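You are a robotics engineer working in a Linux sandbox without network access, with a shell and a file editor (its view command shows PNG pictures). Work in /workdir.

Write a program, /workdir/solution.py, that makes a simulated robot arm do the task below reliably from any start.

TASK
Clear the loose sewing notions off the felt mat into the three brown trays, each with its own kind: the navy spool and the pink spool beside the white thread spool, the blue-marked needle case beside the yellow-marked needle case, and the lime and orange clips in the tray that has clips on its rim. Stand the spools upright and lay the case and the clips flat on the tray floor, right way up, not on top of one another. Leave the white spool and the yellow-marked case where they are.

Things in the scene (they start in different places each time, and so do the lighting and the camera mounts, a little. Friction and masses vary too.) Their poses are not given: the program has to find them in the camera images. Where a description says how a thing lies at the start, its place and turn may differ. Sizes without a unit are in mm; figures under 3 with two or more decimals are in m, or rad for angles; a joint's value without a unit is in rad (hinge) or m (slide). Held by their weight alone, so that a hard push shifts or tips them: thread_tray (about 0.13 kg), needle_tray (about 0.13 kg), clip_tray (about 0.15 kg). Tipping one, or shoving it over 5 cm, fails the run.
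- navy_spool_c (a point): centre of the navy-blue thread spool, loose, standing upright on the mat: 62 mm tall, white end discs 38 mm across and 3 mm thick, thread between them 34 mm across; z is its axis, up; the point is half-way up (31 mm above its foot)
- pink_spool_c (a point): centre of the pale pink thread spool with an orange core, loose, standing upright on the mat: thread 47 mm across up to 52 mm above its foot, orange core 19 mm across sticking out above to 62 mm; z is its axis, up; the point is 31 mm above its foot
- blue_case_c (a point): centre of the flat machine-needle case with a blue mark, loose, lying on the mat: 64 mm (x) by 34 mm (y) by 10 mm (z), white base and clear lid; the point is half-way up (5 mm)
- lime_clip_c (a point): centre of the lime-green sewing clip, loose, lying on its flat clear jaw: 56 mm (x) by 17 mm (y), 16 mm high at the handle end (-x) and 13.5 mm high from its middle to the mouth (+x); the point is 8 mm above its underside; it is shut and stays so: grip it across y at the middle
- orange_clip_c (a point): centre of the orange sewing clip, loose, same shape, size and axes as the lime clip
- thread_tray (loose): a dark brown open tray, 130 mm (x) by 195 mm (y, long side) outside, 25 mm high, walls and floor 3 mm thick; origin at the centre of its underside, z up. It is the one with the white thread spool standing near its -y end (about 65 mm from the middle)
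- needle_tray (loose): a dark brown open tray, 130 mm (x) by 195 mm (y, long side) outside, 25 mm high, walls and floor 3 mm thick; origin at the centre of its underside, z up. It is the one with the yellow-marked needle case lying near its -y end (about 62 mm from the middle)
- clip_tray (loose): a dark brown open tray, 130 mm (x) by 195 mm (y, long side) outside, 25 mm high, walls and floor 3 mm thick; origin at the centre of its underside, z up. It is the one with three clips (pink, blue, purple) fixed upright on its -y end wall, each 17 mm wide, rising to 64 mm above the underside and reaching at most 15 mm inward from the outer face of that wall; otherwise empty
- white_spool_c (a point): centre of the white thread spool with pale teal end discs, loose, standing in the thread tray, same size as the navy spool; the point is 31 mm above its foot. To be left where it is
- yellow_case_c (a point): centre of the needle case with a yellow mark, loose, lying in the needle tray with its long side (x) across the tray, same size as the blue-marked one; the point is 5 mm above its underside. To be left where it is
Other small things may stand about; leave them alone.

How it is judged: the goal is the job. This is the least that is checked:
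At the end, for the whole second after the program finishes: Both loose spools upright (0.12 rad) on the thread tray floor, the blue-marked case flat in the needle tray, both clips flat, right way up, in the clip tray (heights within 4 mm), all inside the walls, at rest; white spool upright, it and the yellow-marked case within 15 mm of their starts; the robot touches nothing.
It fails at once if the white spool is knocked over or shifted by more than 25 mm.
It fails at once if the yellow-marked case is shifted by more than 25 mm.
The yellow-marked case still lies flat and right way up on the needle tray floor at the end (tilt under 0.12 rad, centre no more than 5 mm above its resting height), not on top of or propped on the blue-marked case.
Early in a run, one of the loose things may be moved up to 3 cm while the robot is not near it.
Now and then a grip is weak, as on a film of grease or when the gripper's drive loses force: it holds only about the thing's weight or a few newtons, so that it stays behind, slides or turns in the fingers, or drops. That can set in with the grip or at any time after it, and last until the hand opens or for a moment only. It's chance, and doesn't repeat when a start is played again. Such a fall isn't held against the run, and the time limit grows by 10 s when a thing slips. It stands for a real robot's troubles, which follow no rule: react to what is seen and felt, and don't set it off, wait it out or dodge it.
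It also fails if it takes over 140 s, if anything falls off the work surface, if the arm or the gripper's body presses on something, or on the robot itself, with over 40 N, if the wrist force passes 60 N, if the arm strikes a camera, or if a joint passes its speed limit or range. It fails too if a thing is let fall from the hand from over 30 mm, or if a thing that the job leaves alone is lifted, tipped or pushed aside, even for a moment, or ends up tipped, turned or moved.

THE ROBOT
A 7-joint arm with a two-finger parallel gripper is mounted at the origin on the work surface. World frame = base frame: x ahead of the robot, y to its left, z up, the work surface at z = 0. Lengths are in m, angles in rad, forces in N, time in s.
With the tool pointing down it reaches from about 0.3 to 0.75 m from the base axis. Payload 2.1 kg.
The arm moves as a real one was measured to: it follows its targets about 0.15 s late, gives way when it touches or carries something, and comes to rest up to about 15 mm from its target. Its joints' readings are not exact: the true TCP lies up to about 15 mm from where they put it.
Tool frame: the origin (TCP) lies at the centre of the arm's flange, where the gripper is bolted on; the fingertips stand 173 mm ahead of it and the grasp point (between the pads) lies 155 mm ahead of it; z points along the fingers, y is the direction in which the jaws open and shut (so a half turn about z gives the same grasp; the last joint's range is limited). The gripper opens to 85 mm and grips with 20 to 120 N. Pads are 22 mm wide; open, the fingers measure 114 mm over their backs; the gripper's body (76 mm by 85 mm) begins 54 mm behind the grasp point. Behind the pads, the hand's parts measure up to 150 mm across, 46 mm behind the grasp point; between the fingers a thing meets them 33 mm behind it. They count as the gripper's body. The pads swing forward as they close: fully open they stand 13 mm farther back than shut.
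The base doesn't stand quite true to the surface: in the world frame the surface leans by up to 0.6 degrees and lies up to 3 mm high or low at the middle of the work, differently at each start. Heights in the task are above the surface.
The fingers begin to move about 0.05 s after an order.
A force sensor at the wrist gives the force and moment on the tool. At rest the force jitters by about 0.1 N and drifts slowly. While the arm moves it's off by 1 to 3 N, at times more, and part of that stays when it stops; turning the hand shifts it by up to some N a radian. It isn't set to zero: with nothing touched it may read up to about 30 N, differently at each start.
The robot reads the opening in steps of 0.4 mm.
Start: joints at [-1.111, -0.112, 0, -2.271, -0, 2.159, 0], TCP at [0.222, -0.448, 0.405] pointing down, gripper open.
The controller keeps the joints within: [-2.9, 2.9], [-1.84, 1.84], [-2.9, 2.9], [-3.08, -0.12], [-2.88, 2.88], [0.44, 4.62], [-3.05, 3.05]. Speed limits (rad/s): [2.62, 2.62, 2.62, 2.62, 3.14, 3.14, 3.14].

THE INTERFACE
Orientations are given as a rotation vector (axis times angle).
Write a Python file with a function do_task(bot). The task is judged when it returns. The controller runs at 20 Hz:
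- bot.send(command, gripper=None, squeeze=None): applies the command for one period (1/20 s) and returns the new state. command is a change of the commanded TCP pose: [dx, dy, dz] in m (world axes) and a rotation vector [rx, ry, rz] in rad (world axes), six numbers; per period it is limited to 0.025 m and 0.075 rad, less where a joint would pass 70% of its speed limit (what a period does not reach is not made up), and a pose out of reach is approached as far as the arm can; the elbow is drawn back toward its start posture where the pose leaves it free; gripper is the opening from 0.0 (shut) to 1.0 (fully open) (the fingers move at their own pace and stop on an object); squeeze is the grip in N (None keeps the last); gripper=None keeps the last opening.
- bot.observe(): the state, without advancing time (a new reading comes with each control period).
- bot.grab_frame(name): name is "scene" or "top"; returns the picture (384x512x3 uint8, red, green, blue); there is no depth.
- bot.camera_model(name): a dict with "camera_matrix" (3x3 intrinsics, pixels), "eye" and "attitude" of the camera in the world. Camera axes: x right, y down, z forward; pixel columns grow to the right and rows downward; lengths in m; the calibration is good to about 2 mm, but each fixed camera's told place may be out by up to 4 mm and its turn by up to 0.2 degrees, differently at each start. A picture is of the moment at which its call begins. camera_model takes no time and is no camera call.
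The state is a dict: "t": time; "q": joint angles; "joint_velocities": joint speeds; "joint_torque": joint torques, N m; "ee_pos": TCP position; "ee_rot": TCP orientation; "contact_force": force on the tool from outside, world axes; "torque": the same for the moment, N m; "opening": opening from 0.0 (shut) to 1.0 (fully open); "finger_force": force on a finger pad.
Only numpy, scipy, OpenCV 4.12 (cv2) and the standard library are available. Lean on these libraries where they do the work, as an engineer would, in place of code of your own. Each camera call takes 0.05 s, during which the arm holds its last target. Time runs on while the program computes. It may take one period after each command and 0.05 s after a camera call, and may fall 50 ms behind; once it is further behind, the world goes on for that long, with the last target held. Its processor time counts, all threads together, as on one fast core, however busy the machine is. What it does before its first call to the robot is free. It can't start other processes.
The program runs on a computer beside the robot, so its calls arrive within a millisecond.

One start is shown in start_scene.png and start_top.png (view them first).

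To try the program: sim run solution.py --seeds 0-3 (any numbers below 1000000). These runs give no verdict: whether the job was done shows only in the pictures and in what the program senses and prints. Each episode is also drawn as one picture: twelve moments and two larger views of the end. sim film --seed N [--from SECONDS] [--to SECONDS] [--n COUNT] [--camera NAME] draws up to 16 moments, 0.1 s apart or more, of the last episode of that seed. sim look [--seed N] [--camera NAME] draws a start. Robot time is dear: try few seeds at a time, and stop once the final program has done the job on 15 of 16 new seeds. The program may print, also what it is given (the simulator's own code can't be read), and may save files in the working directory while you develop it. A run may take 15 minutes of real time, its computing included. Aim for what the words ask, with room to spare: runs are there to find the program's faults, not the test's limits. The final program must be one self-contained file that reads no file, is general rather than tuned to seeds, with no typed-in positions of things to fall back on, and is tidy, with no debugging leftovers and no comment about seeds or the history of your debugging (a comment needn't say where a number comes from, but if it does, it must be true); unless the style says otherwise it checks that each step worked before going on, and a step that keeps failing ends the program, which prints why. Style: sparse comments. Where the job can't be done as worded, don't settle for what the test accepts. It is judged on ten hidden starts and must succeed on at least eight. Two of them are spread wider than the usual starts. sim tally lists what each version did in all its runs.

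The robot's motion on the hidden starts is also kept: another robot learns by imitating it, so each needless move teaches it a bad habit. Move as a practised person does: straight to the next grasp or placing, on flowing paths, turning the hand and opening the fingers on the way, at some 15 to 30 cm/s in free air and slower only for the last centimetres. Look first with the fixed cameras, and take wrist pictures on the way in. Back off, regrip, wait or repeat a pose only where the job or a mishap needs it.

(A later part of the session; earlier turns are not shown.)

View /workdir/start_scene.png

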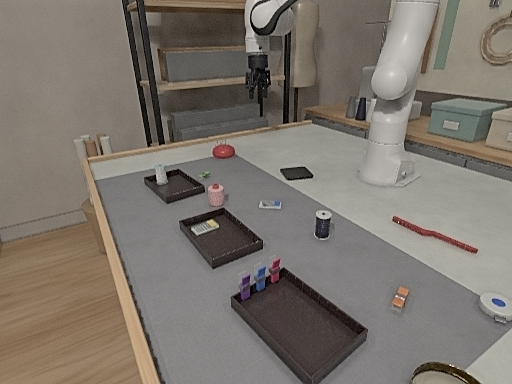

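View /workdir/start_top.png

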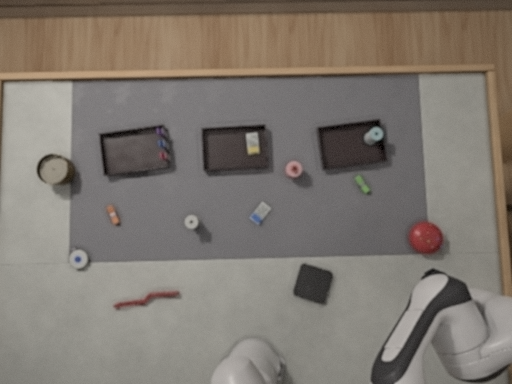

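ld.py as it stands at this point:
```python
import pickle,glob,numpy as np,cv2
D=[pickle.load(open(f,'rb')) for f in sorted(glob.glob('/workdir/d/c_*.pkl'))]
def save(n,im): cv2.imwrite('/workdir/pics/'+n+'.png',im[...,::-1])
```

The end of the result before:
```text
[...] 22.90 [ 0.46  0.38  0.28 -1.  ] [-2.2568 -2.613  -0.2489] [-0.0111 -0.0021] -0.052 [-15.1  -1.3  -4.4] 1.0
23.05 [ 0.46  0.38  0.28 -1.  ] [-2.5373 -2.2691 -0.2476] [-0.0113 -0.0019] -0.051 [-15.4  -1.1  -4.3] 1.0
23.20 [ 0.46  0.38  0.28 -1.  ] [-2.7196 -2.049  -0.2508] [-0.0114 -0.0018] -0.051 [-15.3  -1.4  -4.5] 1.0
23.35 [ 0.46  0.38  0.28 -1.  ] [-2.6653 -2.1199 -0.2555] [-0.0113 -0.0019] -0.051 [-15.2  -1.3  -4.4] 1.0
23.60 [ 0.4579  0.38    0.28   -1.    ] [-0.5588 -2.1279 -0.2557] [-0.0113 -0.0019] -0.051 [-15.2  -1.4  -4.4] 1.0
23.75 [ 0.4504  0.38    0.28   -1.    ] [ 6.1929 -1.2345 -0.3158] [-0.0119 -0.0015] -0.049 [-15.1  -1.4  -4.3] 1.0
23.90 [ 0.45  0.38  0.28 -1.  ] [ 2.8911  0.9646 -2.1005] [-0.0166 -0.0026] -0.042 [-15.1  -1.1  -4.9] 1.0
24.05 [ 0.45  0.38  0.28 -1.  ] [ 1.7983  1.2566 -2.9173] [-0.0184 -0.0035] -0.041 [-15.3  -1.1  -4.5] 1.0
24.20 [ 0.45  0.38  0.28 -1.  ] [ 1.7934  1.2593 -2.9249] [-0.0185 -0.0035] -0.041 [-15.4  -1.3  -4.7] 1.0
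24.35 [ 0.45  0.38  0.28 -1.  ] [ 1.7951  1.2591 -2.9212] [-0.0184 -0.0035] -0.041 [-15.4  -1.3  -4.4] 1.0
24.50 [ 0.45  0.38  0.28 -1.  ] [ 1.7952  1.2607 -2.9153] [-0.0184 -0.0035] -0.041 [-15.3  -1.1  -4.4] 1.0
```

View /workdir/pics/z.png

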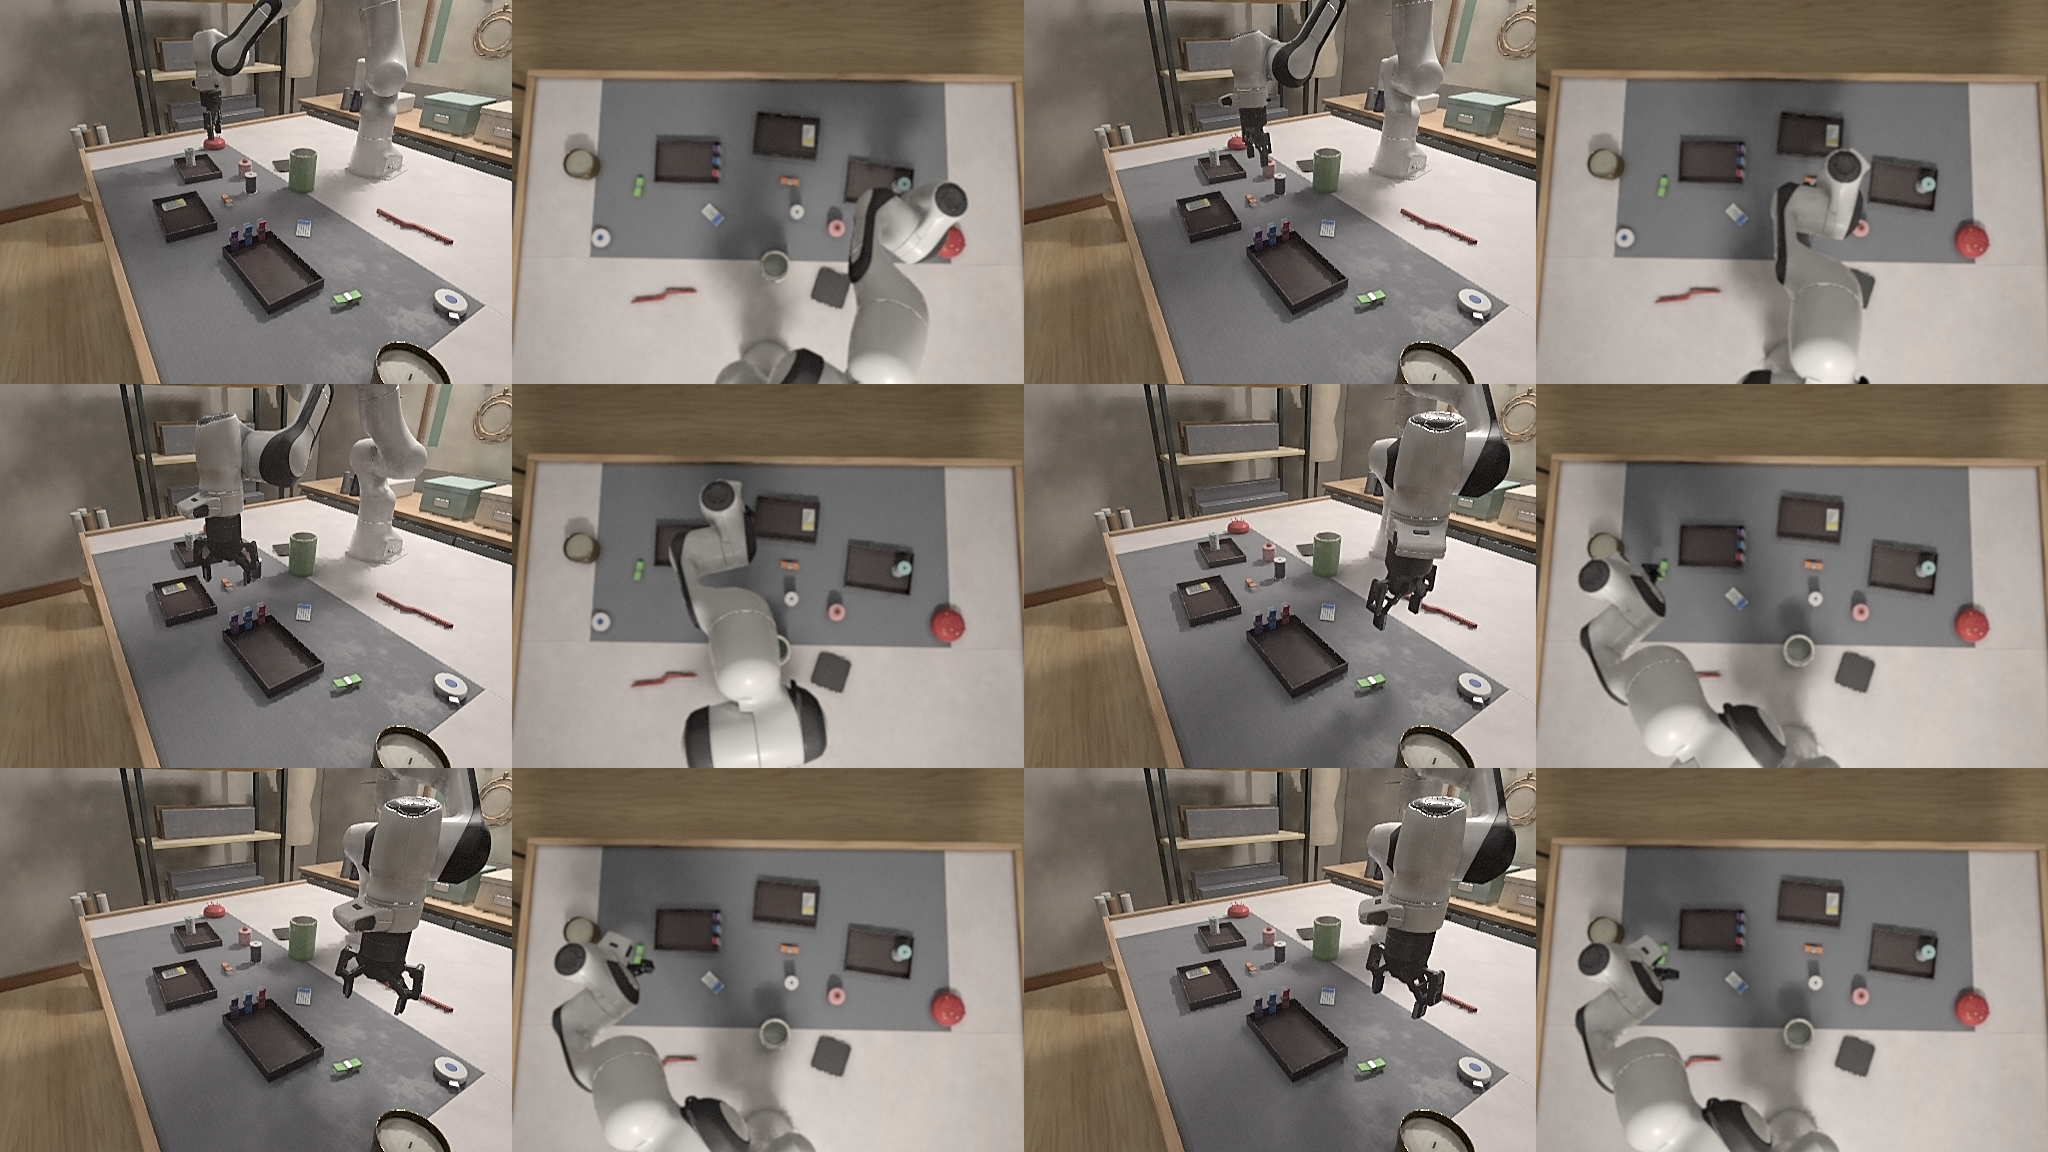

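```bash
cd /workdir; cat > a2.py <<'E'
from ld import *
from scipy.spatial.transform import Rotation as Ro
d=pickle.load(open(sorted(glob.glob('d/e1*'))[-1],'rb'))
S=d['shots']
def pr(m,P):
    X=(np.atleast_2d(P)-m['eye'])@Ro.from_rotvec(m['attitude']).as_matrix(); X=X@m['camera_matrix'].T; return X[:,:2]/X[:,2:]
def crop(im,c,r,k):
    M=np.array([[1/k,0,c[0]-r],[0,1/k,c[1]-r]])
    return cv2.warpAffine(im,M,(int(2*r*k),)*2,flags=cv2.INTER_CUBIC|cv2.WARP_INVERSE_MAP)
A=[];B=[]
for i in (0,1,2,3,4):
    o,s,t=S[i];R=Ro.from_rotvec(o['ee_rot']).as_matrix()
    A.append(crop(t,pr(d['m']['top'],o['ee_pos']-R[:,2]*.19)[0],32,6))
for i in (0,1,2,3,4,6,7,8,10,12,13,14,15,16,11):
    o,s,t=S[i];R=Ro.from_rotvec(o['ee_rot']).as_matrix()
    c=pr(d['m']['scene'],o['ee_pos']+R[:,2]*.08)[0]
    B.append(crop(np.uint8(255*(s/255)**.6),c,48 if i>0 else 48,4))
save('z',np.vstack([np.hstack(A),np.hstack(B[:5]),np.hstack(B[5:10]),np.hstack(B[10:])]))
E
python3 a2.py
```

View /workdir/pics/z.png

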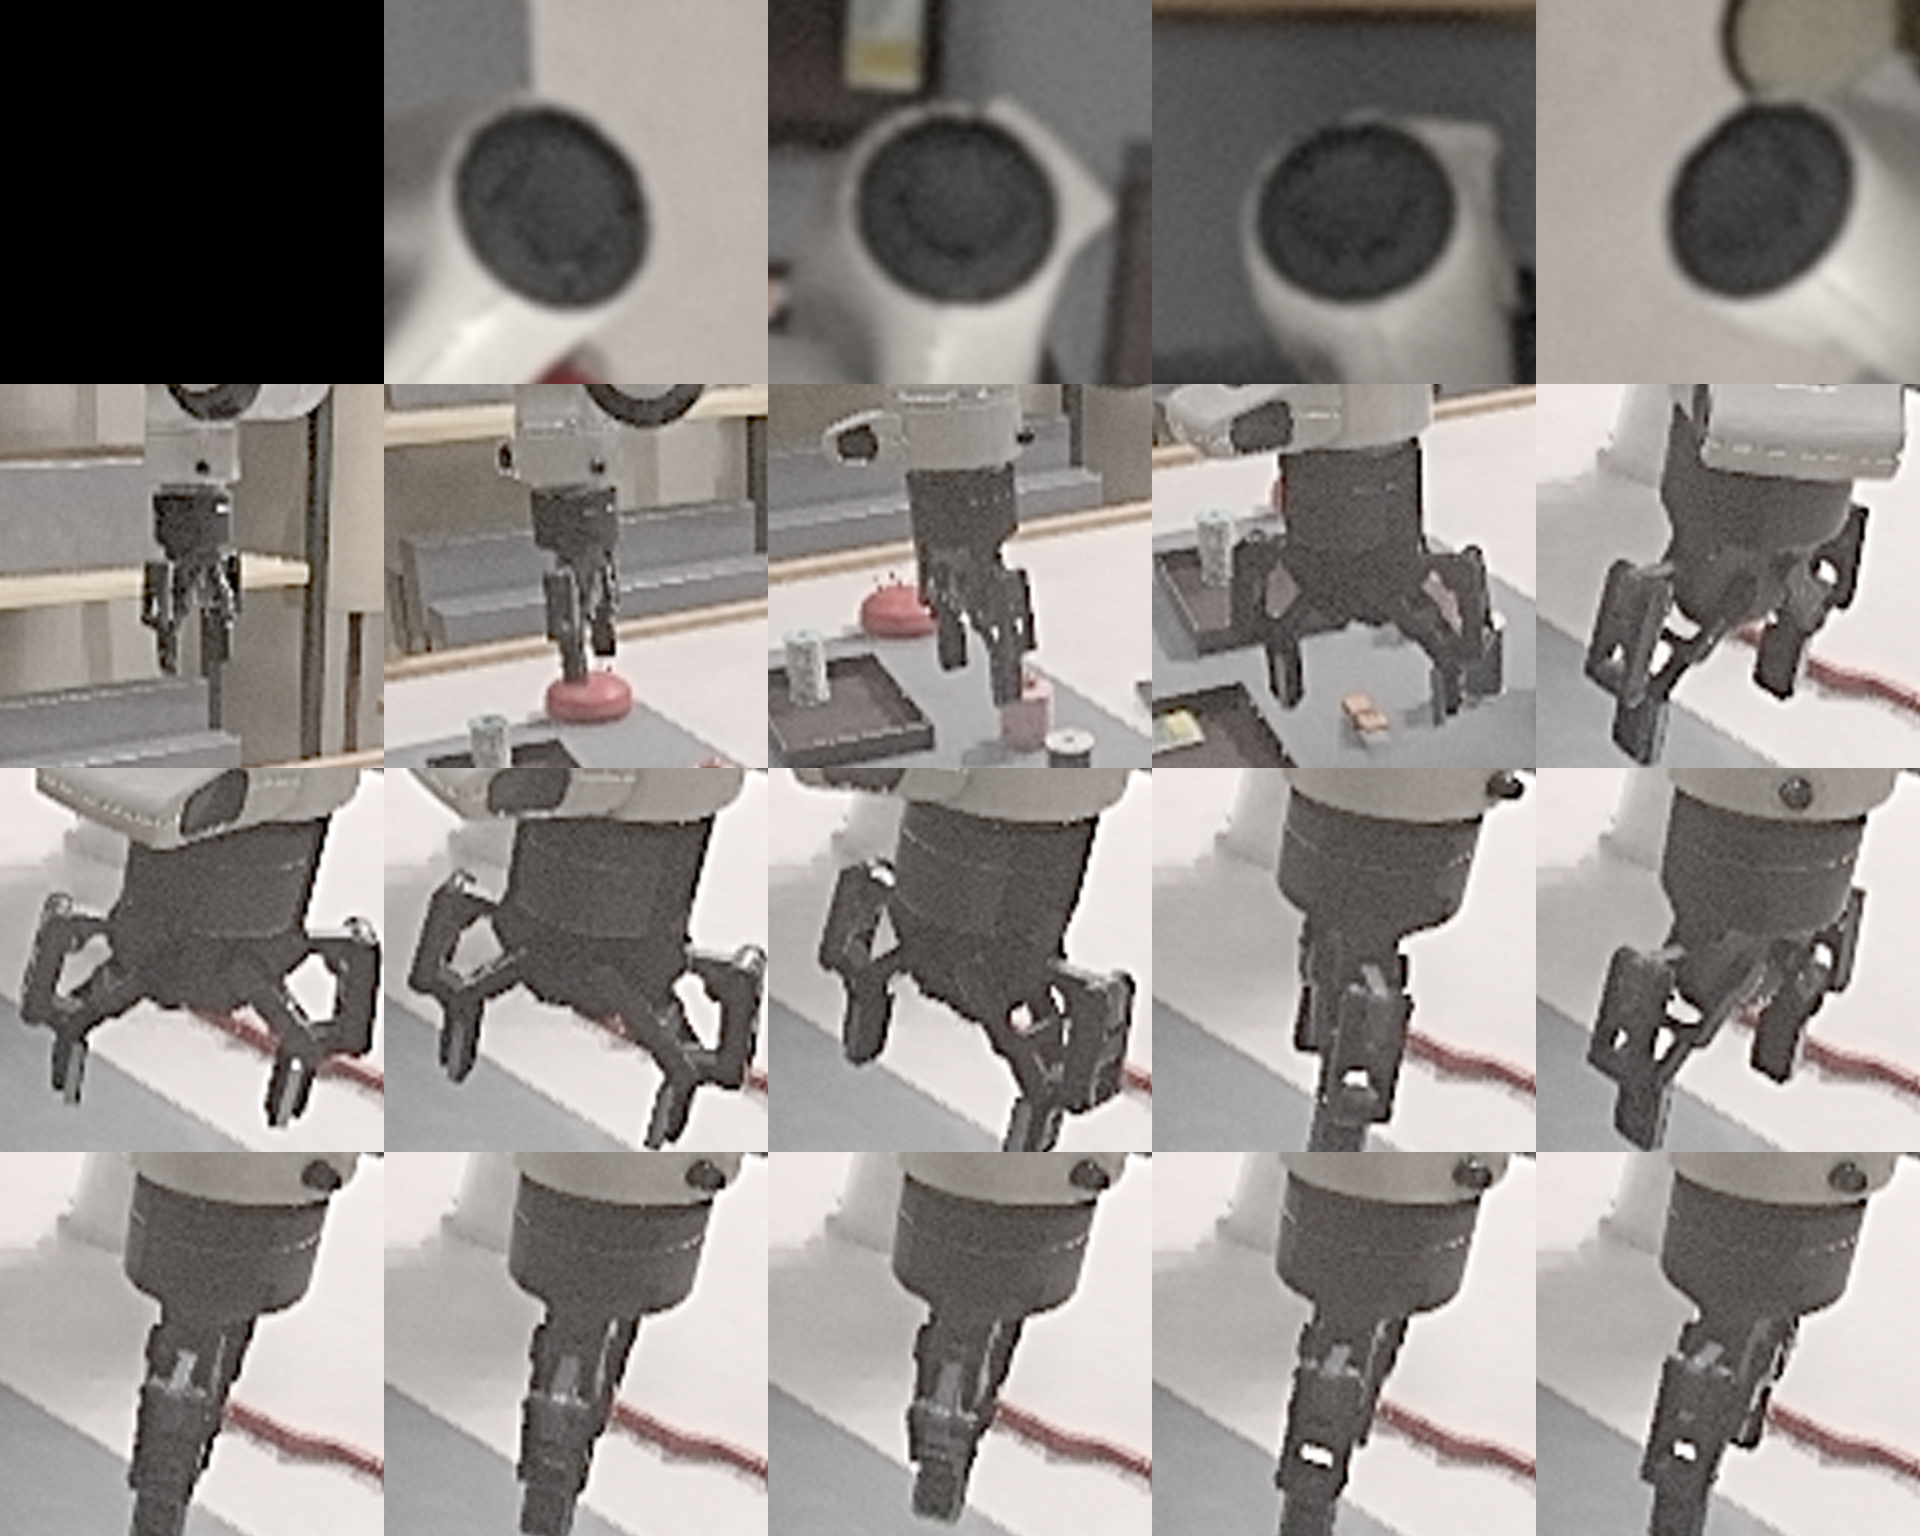

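```bash
cd /workdir; cat > hm.py <<'E'
import numpy as np, cv2
from scipy.spatial.transform import Rotation as Ro
DH=[(0,.333,0),(0,0,-1),(0,.316,1),(.0825,0,1),(-.0825,.384,-1),(0,0,1),(.088,.107,1)]
def fk(q):
    T=np.eye(4);out=[]
    for (a,d,k),t in zip(DH,q):
        ca,sa,c,s=1-abs(k),k,np.cos(t),np.sin(t)
        T=T@np.array([[c,-s,0,a],[s*ca,c*ca,-sa,-sa*d],[s*sa,c*sa,ca,ca*d],[0,0,0,1]]);out.append(T)
    return out
def pr(m,P):
    X=(np.atleast_2d(P)-m['eye'])@Ro.from_rotvec(m['attitude']).as_matrix(); X=X@m['camera_matrix'].T; return X[:,:2]/X[:,2:]
def crop(im,c,r,k):
    M=np.array([[1/k,0,c[0]-r],[0,1/k,c[1]-r]])
    return cv2.warpAffine(im,M,(int(2*r*k),)*2,flags=cv2.INTER_CUBIC|cv2.WARP_INVERSE_MAP)
P0=dict(rb=37.5,zb=48,pw=15,py=40,pz=76,dw=10,dr=6,cw=13.5,cr=6.5,sw=19,sr=5,fw=13.5,fr=5,tip=0,back=14.3)
def parts(gap,p=P0):
    dy=gap*500-5.7;dz=np.sqrt(57.5**2-dy**2)
    a=np.arctan2(dz,dy)-np.arctan2(44,37)
    A=np.array([13.2,71.7]);B=A+[dy,dz];C=np.array([30.6,65.7])
    Dd=C+31.7*np.array([np.cos(a-.12),np.sin(a-.12)]);E=B+[18,-6.5]
    t=np.linspace(0,2*np.pi,8,endpoint=False);o=np.c_[np.cos(t),np.sin(t)]
    bar=lambda u,v,r:np.r_[u+r*o,v+r*o]
    h=gap*500
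    prof=[(bar(C,Dd,p['dr']),p['dw']),(bar(Dd,E,p['cr']),p['cw']),(bar(A,B,p['sr']),p['sw']),(bar(B,E,p['fr']),p['fw']),
      (np.array([[h,B[1]+6],[h+p['back'],B[1]],[h+p['back'],B[1]+30],[h+p['back']*.7,B[1]+44.5+p['tip']],[h,B[1]+44.5+p['tip']]]),11),
      (np.array([[0,40],[p['py'],40],[p['py'],68],[18,p['pz']],[0,p['pz']]]),p['pw'])]
    out=[np.vstack([np.c_[np.full(len(yz),e*w),s*yz[:,0],yz[:,1]] for e in(-1,1)]) for yz,w in prof for s in(-1,1)]
    t=np.linspace(0,2*np.pi,20,endpoint=False)
    out.append(np.vstack([np.c_[p['rb']*np.cos(t),p['rb']*np.sin(t),np.full(20,z)] for z in(0,p['zb'])]))
    return [x/1000 for x in out]
E
cat > a3.py <<'E'
from ld import *
from hm import *
d=pickle.load(open(sorted(glob.glob('d/e1*'))[-1],'rb'))
S=d['shots'];B=[]
for i in (0,1,2,3,4,6,7,8,10,12,13,14,15,9,11):
    o,s,t=S[i];T=fk(o['q'])[-1]
    if i<3:print(T[:3,3]-o['ee_pos'],(Ro.from_matrix(T[:3,:3]).inv()*Ro.from_rotvec(o['ee_rot'])).as_rotvec())
    R=Ro.from_rotvec(o['ee_rot']).as_matrix()
    c=pr(d['m']['scene'],o['ee_pos']+R[:,2]*.09)[0]
    im=crop(np.uint8(255*(s/255)**.6),c,54,3.5);m=np.zeros(im.shape[:2],'uint8')
    for p in parts(o['opening']*.085):
        uv=(pr(d['m']['scene'],o['ee_pos']+p@R.T)-c+54)*3.5
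        cv2.fillConvexPoly(m,cv2.convexHull(uv.round().astype('int32')),1)
    cv2.drawContours(im,cv2.findContours(m,cv2.RETR_LIST,1)[0],-1,(255,0,0),1)
    B.append(im)
save('z',np.vstack([np.hstack(B[:5]),np.hstack(B[5:10]),np.hstack(B[10:])]))
E
python3 a3.py
```

View /workdir/pics/z.png

```text
[-3.05311332e-16 -1.11022302e-16  5.55111512e-17] [1.14594749e-15 5.07894508e-16 1.10404604e-16]
[-2.22044605e-16 -1.66533454e-16  0.00000000e+00] [1.53349555e-15 3.46944695e-17 4.34060340e-16]
[-2.22044605e-16 -3.33066907e-16  0.00000000e+00] [1.37671992e-15 4.84055612e-16 2.13492960e-16]
```

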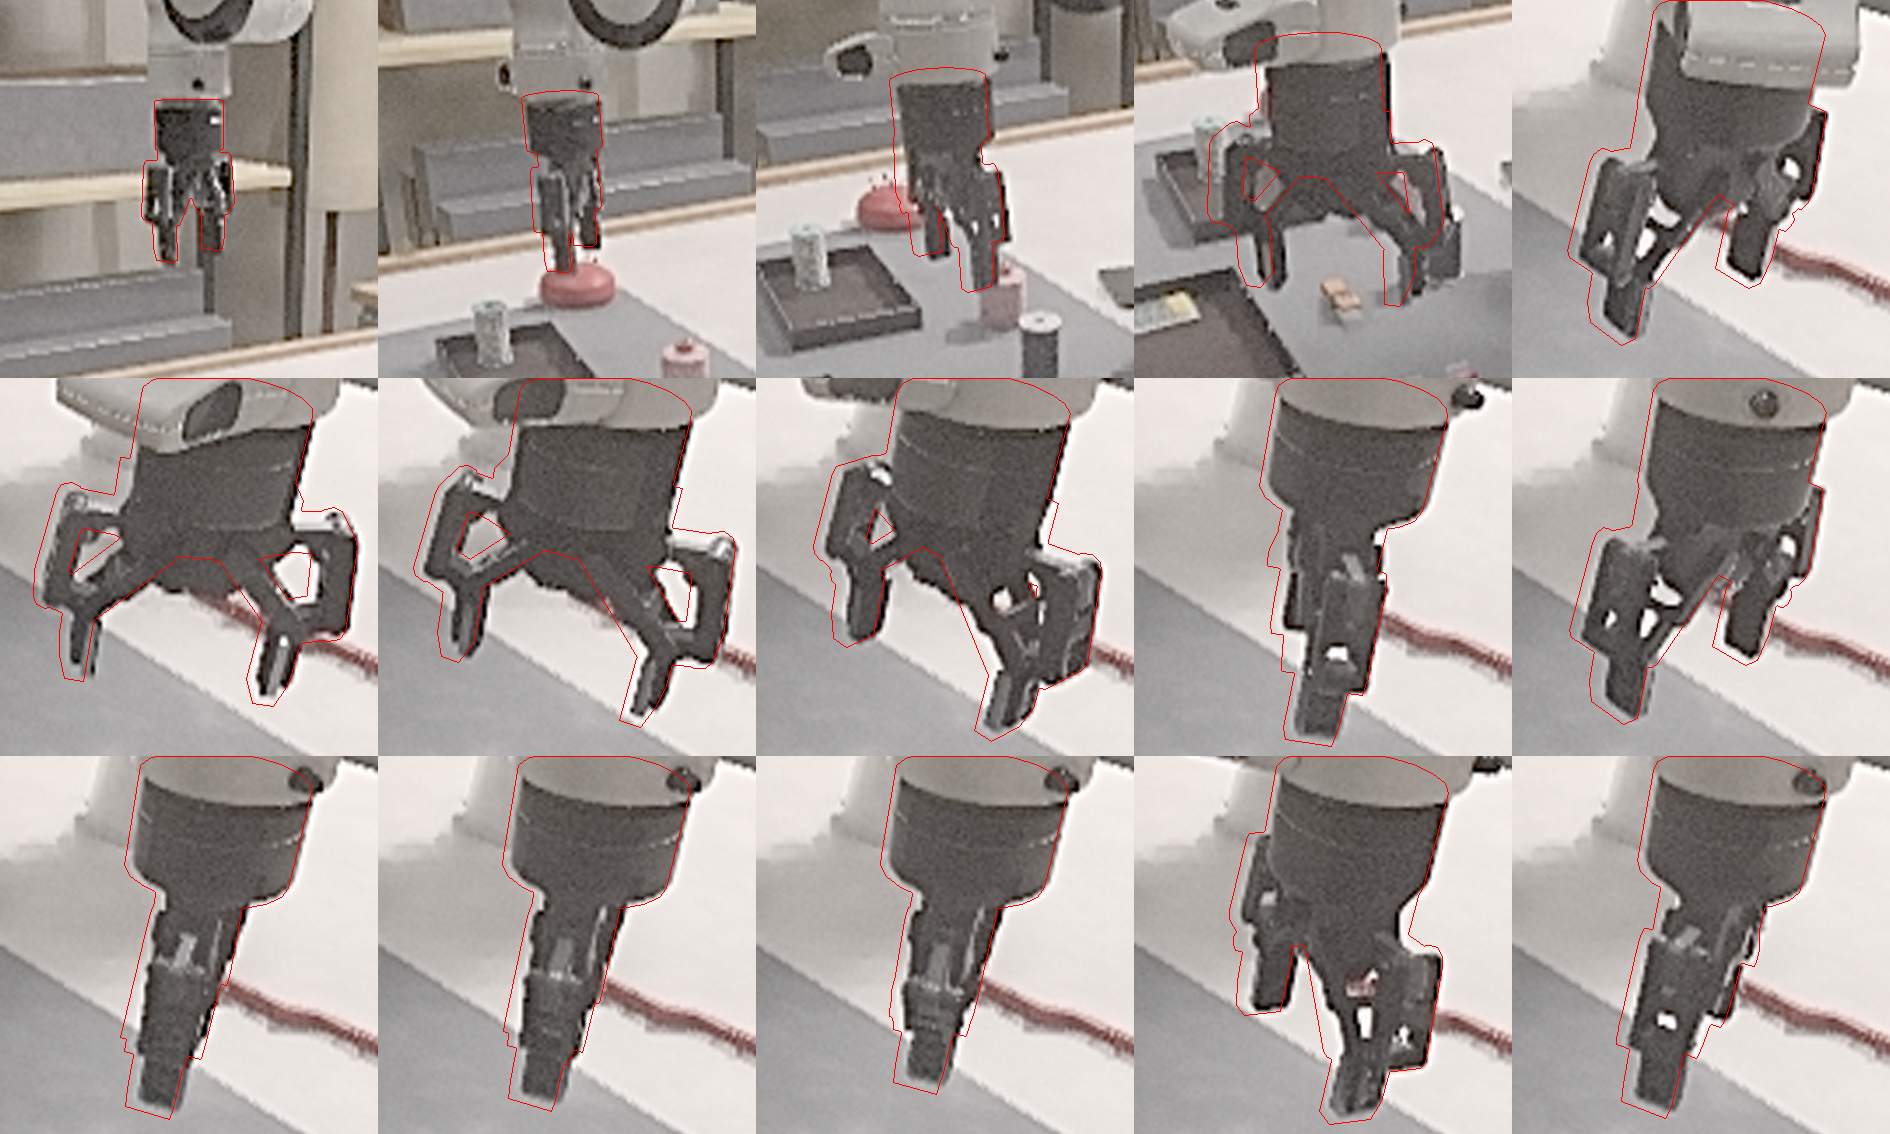

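```bash
cd /workdir; cat > a4.py <<'E'
from ld import *
from hm import *
from scipy.optimize import minimize, least_squares
from scipy.ndimage import map_coordinates
import time
np.set_printoptions(precision=2,suppress=True,linewidth=170)
d=pickle.load(open(sorted(glob.glob('d/e1*'))[-1],'rb'))
S=d['shots'];m=d['m']['scene']
def sil(T,gap,p,K=4):
    U=[pr(m,T[:3,3]+x@T[:3,:3].T) for x in parts(gap,p)]
    al=np.vstack(U);lo=np.floor(al.min(0)).astype(int)-4;hi=np.ceil(al.max(0)).astype(int)+5
    M=np.zeros((hi-lo)[::-1]*K,'uint8')
    for u in U: cv2.fillConvexPoly(M,cv2.convexHull((((u-lo+.5)*K-.5)*16).round().astype('int32')),255,8,4)
    M=cv2.resize(M,None,fx=1/K,fy=1/K,interpolation=cv2.INTER_AREA).astype('float32')/255
    cut=int(pr(m,T[:3,3]+T[:3,2]*.045)[0,1])-lo[1]
    k=cv2.GaussianBlur(M,(0,0),1.5)-M
    return k[cut:],lo+[0,cut]
def match(im,T,gap,p,r=8):
    k,lo=sil(T,gap,p);h,w=k.shape
    g=cv2.getRectSubPix(im,(w+2*r,h+2*r),(lo[0]+(w-1)/2,lo[1]+(h-1)/2))
    s=cv2.matchTemplate(g,k-k.mean(),cv2.TM_CCORR)/np.linalg.norm(k)
    y,x=np.unravel_index(s[1:-1,1:-1].argmax(),(2*r-1,)*2);y+=1;x+=1
    f=lambda a:(a[0]-a[2])/(2*(a[0]-2*a[1]+a[2]))
    ox,oy=f(s[y,x-1:x+2]),f(s[y-1:y+2,x])
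    return np.array([x+ox-r,y+oy-r]),s[y,x]-.25*(s[y,x-1]-s[y,x+1])*ox-.25*(s[y-1,x]-s[y+1,x])*oy
G=[np.clip(s.astype('float32').mean(2),40,110) for o,s,t in S];TT=[fk(o['q'])[-1] for o,s,t in S]
p=dict(P0);p['pz']=86
def tot(p):return sum(match(G[i],TT[i],S[i][0]['opening']*.085,p)[1] for i in range(16))
best=tot(p)
for st in (3,2,1,1,.5):
  for k in p:
    for s in(st,-st):
        while 1:
            q=dict(p);q[k]+=s;v=tot(q)
            if v>best:best=v;p=q
            else:break
print(p,best)
for i in range(len(S)):
    t=time.time();print(i,*match(G[i],TT[i],S[i][0]['opening']*.085,p),time.time()-t)
# cap
mt=d['m']['top'];E=[]
for i in range(1,len(S)):
    o,s,t=S[i];F=fk(o['q']);c=pr(mt,F[6][:3,3]-F[6][:3,2]*.19)[0]+[-1,2];g=t.astype(float).mean(2)
    a=np.linspace(0,2*np.pi,48,endpoint=False);u=np.c_[np.cos(a),np.sin(a)];r=np.arange(9,22,.25)
    P=c+u[:,None]*r[None,:,None];v=np.gradient(map_coordinates(g,[P[...,1],P[...,0]],order=3),axis=1)
    e=c+u*r[v.argmax(1)][:,None];e=e[v.max(1)>3];E.append((F,e));print(i,cv2.fitEllipse(e.astype('float32')),len(e))
print(E[1][0][5],E[1][0][6])
def res(x):
    out=[]
    for j,(F,e) in enumerate(E[:4]):
        T=F[5];c=np.array([x[0],x[1],0]);n=np.array([np.sin(x[2]),np.cos(x[2]),0])
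        ray=np.c_[e,np.ones(len(e))]@np.linalg.inv(mt['camera_matrix']).T@Ro.from_rotvec(mt['attitude']).as_matrix().T@T[:3,:3]
        o=(mt['eye']-T[:3,3]-np.r_[x[4+2*j:6+2*j],0])@T[:3,:3];X=o+ray*(((c-o)@n)/(ray@n))[:,None]
        out.append((np.linalg.norm(X-c,axis=1)-x[3])*1000)
    return np.r_[np.concatenate(out),x[4:]*100]
r=least_squares(res,np.r_[.088,.08,.2,.028,np.zeros(8)],loss='soft_l1',f_scale=.4);print(r.x*1000,np.median(abs(r.fun)))
E
python3 a4.py
```

```text
{'rb': 35.5, 'zb': 47.5, 'pw': 9, 'py': 35.5, 'pz': 100, 'dw': 4, 'dr': 6, 'cw': 11.0, 'cr': 5.0, 'sw': 12.5, 'sr': 5, 'fw': 6.5, 'fr': 5, 'tip': -3, 'back': 9.8} 9886.084
0 [0.02 1.23] 388.28238 0.0032835006713867188
1 [1.36 1.11] 410.46606 0.003333568572998047
2 [2.66 1.43] 548.9272 0.0036525726318359375
3 [3.94 1.97] 596.7944 0.0038712024688720703
4 [ 1.92 -0.02] 655.5122 0.00396418571472168
5 [2.03 0.07] 778.0149 0.004159450531005859
6 [2.12 0.36] 730.11804 0.004141330718994141
7 [2.05 0.19] 806.27094 0.003979682922363281
8 [2.09 0.17] 816.7731 0.004159688949584961
9 [ 1.99 -0.09] 752.6755 0.004129648208618164
10 [ 2.19 -0.15] 631.70337 0.0040476322174072266
11 [ 1.75 -0.42] 640.6815 0.003941059112548828
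12 [2.03 0.13] 632.5678 0.003881692886352539
13 [ 1.99 -0.28] 562.1555 0.003949403762817383
14 [ 2.08 -0.3 ] 506.2346 0.003910064697265625
15 [ 2.12 -0.32] 428.907 0.003972768783569336
16 [ 1.9  -0.32] 608.37524 0.0040264129638671875
17 [ 1.89 -0.39] 600.475 0.004050493240356445
18 [ 1.97 -0.23] 551.4687 0.003936767578125
1 ((438.747314453125, 199.43399047851562), (30.002901077270508, 35.91337585449219), 142.2146759033203) 48
2 ((307.9253234863281, 166.29086303710938), (31.688579559326172, 34.60997772216797), 125.05014038085938) 48
3 ((205.69761657714844, 111.7813491821289), (29.688352584838867, 33.398109436035156), 71.58757019042969) 48
4 ((57.29982376098633, 191.7523193359375), (28.25811767578125, 34.45429611206055), 36.197288513183594) 48
5 ((57.761810302734375, 190.62034606933594), (28.43918228149414, 34.78069305419922), 35.67469024658203) 46
6 ((57.74879455566406, 190.5532989501953), (28.301786422729492, 35.56025314331055), 35.0495719909668) 45
7 ((57.44153594970703, 191.0879669189453), (28.254343032836914, 34.52286148071289), 39.64002990722656) 46
8 ((56.8869514465332, 191.5310516357422), (28.30394744873047, 33.64629364013672), 36.341331481933594) 48
9 ((57.301143646240234, 191.06976318359375), (28.316843032836914, 35.044307708740234), 39.437034606933594) 44
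10 ((56.91853713989258, 191.3139190673828), (28.336557388305664, 34.48199462890625), 37.27312088012695) 46
11 ((57.138458251953125, 191.2506103515625), (28.42061996459961, 34.60140609741211), 40.13450622558594) 45
12 ((57.183631896972656, 191.23452758789062), (28.188642501831055, 34.788612365722656), 41.36912155151367) 45
13 ((57.97059631347656, 190.74024963378906), (28.178993225097656, 35.140045166015625), 42.0066032409668) 44
14 ((57.620704650878906, 190.9996795654297), (28.207176208496094, 34.40035629272461), 39.0048942565918) 46
15 ((57.95382308959961, 190.7953338623047), (28.320938110351562, 34.98564529418945), 42.166473388671875) 45
16 ((58.382503509521484, 189.27542114257812), (28.59254264831543, 34.95146942138672), 39.698631286621094) 46
17 ((59.038124084472656, 187.80731201171875), (28.50548553466797, 35.190006256103516), 40.70158386230469) 44
18 ((57.593116760253906, 189.96177673339844), (28.42654800415039, 35.355552673339844), 37.972232818603516) 45
[[ 0.99  0.02 -0.17  0.42]
 [-0.17 -0.01 -0.99 -0.09]
 [-0.03  1.   -0.    0.38]
 [ 0.    0.    0.    1.  ]] [[ 1.   -0.01 -0.02  0.5 ]
 [-0.01 -1.    0.01 -0.1 ]
 [-0.02 -0.01 -1.    0.28]
 [ 0.    0.    0.    1.  ]]
[ 62.46 153.39 216.09  29.1    8.91  24.49   5.56   5.32  -2.44  -8.4    7.88 -29.8 ] 0.27390900893131853
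```

```bash
cd /workdir; cat > a5.py <<'E'
from ld import *
from hm import *
np.set_printoptions(precision=2,suppress=True,linewidth=170)
rows=[]
for d in D:
    im=d['top'][0];f=cv2.GaussianBlur(im.astype('float32'),(0,0),.7);r,g,b=f.transpose(2,0,1);v=f.max(2)
    gray=im.mean(2).astype('uint8');bg=cv2.medianBlur(gray,41)
    ch=(v-f.min(2))/(v+20)
    m=((ch>.2)|(gray>1.25*bg)).astype('uint8')
    m=cv2.morphologyEx(m,cv2.MORPH_CLOSE,np.ones((3,3)))
    n,l,st,c=cv2.connectedComponentsWithStats(m)
    t=[]
    for i in range(1,n):
        if 40<st[i,4]<450 and 85<c[i,1]<262 and 70<c[i,0]<445 and max(st[i,2:4])<32:
            t.append((np.median(im[l==i],0),crop(im,c[i],16,5),np.median(bg[l==i])))
    t.sort(key=lambda a:(a[0][1]-a[0][0])/a[0].sum())
    print([(tuple(int(k) for k in a[0]),int(a[2])) for a in t])
    rows.append(np.hstack(([a[1] for a in t]+[t[0][1]*0]*12)[:12]))
save('z',np.vstack(rows[:12]))
E
python3 a5.py
```

View /workdir/pics/z.png

```text
[((152, 122, 100), 106), ((182, 147, 143), 112), ((188, 185, 179), 128), ((159, 157, 138), 73), ((105, 104, 104), 74), ((117, 118, 117), 88), ((185, 187, 176), 121), ((194, 197, 190), 127), ((157, 161, 158), 115), ((156, 172, 169), 70), ((150, 179, 130), 126)]
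[((170, 135, 112), 121), ((177, 144, 141), 110), ((162, 158, 135), 66), ((189, 187, 181), 113), ((171, 172, 172), 124), ((155, 167, 165), 66), ((130, 159, 113), 110)]
[((94, 61, 66), 71), ((171, 132, 111), 117), ((151, 118, 117), 93), ((56, 47, 36), 120), ((150, 147, 126), 60), ((176, 173, 170), 105), ((102, 100, 103), 80), ((153, 153, 156), 113), ((133, 142, 140), 56), ((120, 144, 104), 101)]
[((87, 58, 63), 68), ((158, 123, 103), 117), ((160, 130, 129), 108), ((134, 133, 116), 53), ((156, 155, 152), 98), ((175, 174, 167), 127), ((91, 91, 93), 63), ((135, 136, 137), 103), ((134, 145, 142), 62), ((67, 74, 88), 61), ((114, 139, 99), 104), ((114, 140, 99), 105)]
[((98, 69, 74), 70), ((136, 108, 91), 108), ((166, 136, 133), 111), ((55, 49, 34), 121), ((178, 176, 167), 131), ((177, 175, 166), 124), ((164, 163, 141), 94), ((162, 161, 153), 103), ((180, 180, 174), 125), ((155, 157, 152), 119), ((119, 121, 119), 80), ((141, 156, 154), 66), ((127, 158, 110), 122)]
[((90, 56, 61), 70), ((151, 119, 99), 105), ((190, 155, 152), 125), ((179, 172, 167), 125), ((143, 139, 124), 66), ((186, 183, 177), 118), ((188, 185, 185), 120), ((138, 139, 136), 94), ((144, 154, 150), 73), ((68, 77, 96), 64), ((130, 156, 111), 114)]
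[((152, 120, 100), 115), ((131, 105, 103), 90), ((78, 74, 77), 56), ((168, 164, 160), 108), ((182, 178, 177), 128), ((125, 123, 110), 56), ((171, 169, 164), 124), ((151, 150, 148), 115), ((139, 150, 148), 66), ((134, 162, 115), 121)]
[((85, 53, 60), 67), ((147, 115, 96), 112), ((168, 136, 137), 113), ((59, 52, 39), 114), ((167, 164, 147), 86), ((175, 172, 166), 120), ((182, 179, 172), 126), ((59, 58, 79), 76), ((176, 173, 174), 118), ((182, 179, 177), 116), ((119, 119, 122), 93), ((151, 152, 157), 116), ((149, 164, 164), 72), ((120, 146, 106), 109), ((119, 146, 103), 109)]
[((78, 53, 57), 79), ((122, 95, 78), 92), ((132, 104, 102), 92), ((145, 143, 117), 60), ((176, 174, 165), 119), ((147, 145, 136), 104), ((74, 73, 98), 83), ((138, 139, 136), 102), ((142, 152, 149), 65), ((123, 150, 107), 112), ((124, 154, 107), 116)]
[((81, 51, 56), 81), ((149, 119, 98), 114), ((178, 145, 141), 121), ((62, 54, 38), 124), ((148, 144, 121), 62), ((193, 188, 184), 131), ((175, 171, 160), 130), ((177, 173, 166), 119), ((153, 150, 139), 97), ((161, 158, 145), 119), ((141, 139, 137), 108), ((116, 116, 113), 68), ((135, 143, 139), 62), ((71, 80, 101), 71), ((120, 144, 104), 112), ((122, 148, 103), 113)]
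[((153, 120, 103), 109), ((81, 64, 76), 78), ((169, 137, 136), 110), ((74, 65, 52), 118), ((161, 154, 129), 66), ((177, 172, 165), 123), ((171, 167, 160), 116), ((182, 179, 176), 116), ((193, 191, 191), 124), ((162, 161, 162), 119), ((145, 158, 156), 69), ((122, 149, 106), 101)]
[((82, 58, 63), 80), ((133, 103, 87), 100), ((183, 158, 157), 119), ((144, 142, 125), 67), ((178, 176, 173), 131), ((155, 154, 152), 103), ((201, 201, 198), 131), ((151, 152, 153), 116), ((146, 159, 158), 91), ((116, 141, 102), 102)]
[((77, 48, 54), 112), ((150, 120, 101), 105), ((167, 134, 134), 105), ((159, 157, 139), 76), ((167, 166, 165), 105), ((176, 175, 170), 110), ((110, 110, 110), 80), ((144, 144, 138), 103), ((160, 160, 153), 119), ((165, 166, 171), 124), ((142, 157, 155), 65), ((131, 162, 114), 119)]
[((99, 64, 71), 107), ((178, 143, 117), 131), ((161, 129, 125), 109), ((138, 136, 112), 50), ((174, 172, 162), 126), ((181, 179, 174), 119), ((191, 189, 178), 143), ((199, 198, 187), 128), ((120, 120, 118), 90), ((138, 139, 133), 97), ((117, 126, 122), 63), ((145, 175, 126), 125)]
```

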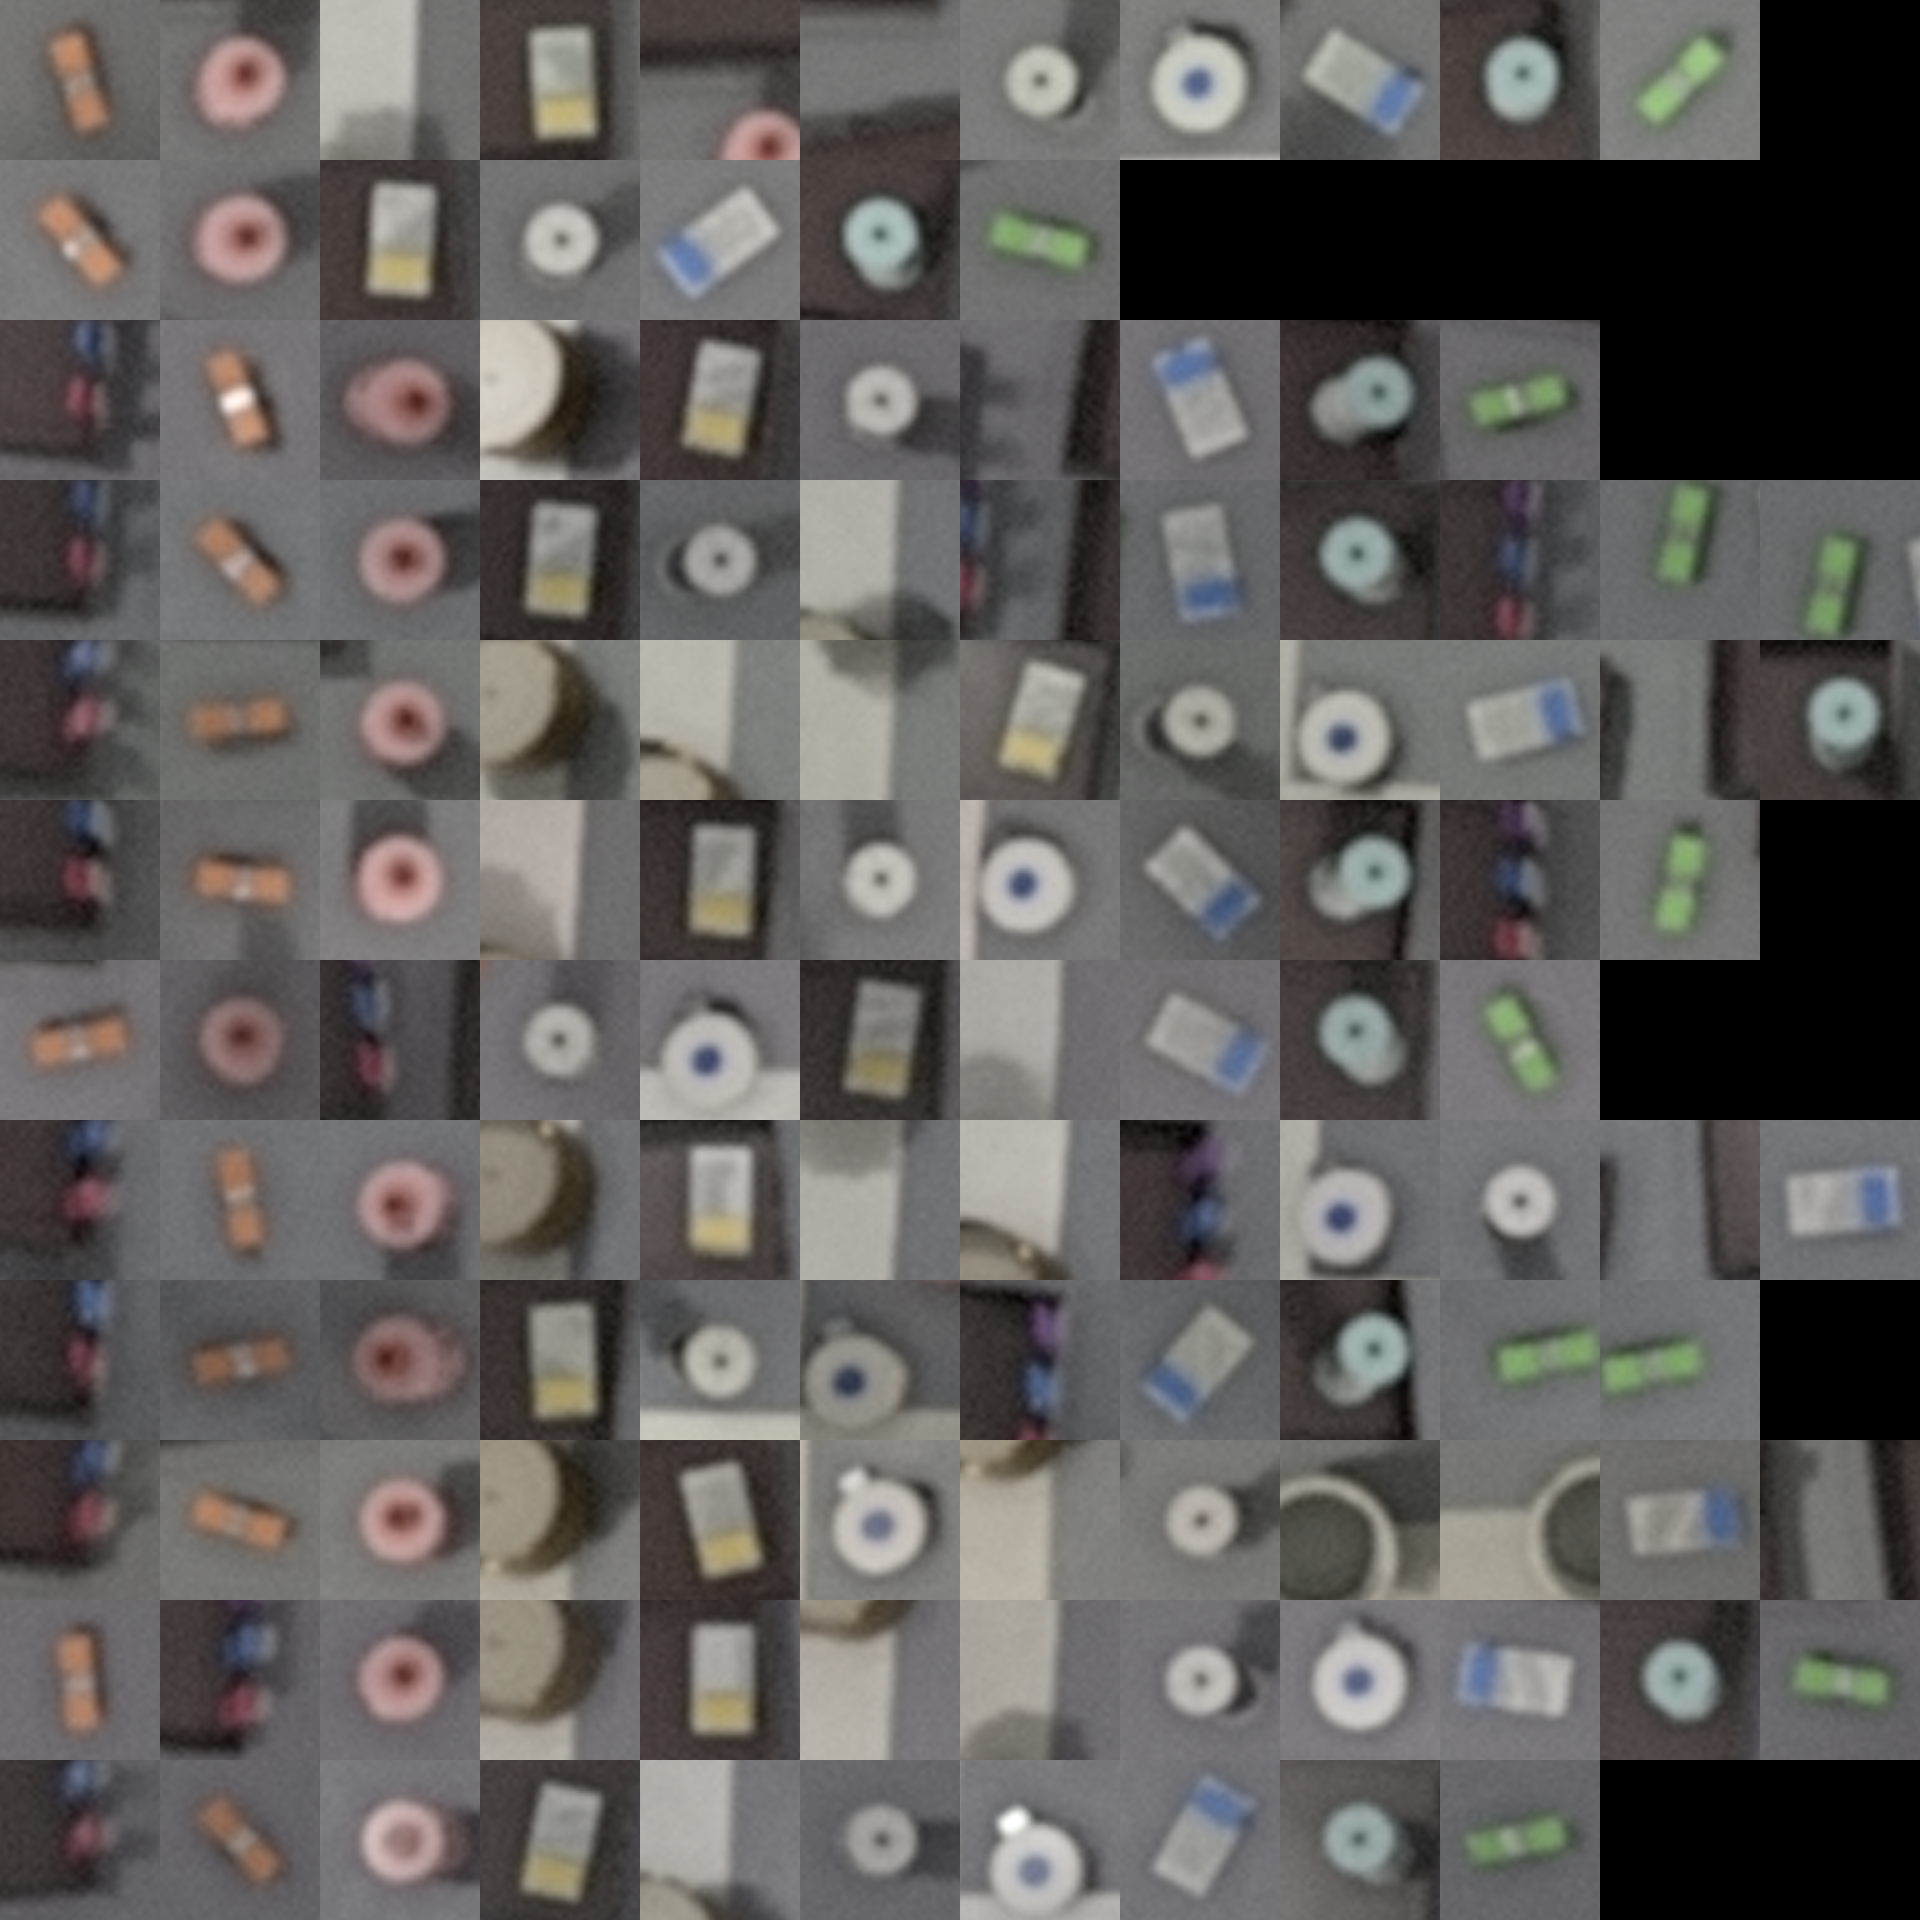

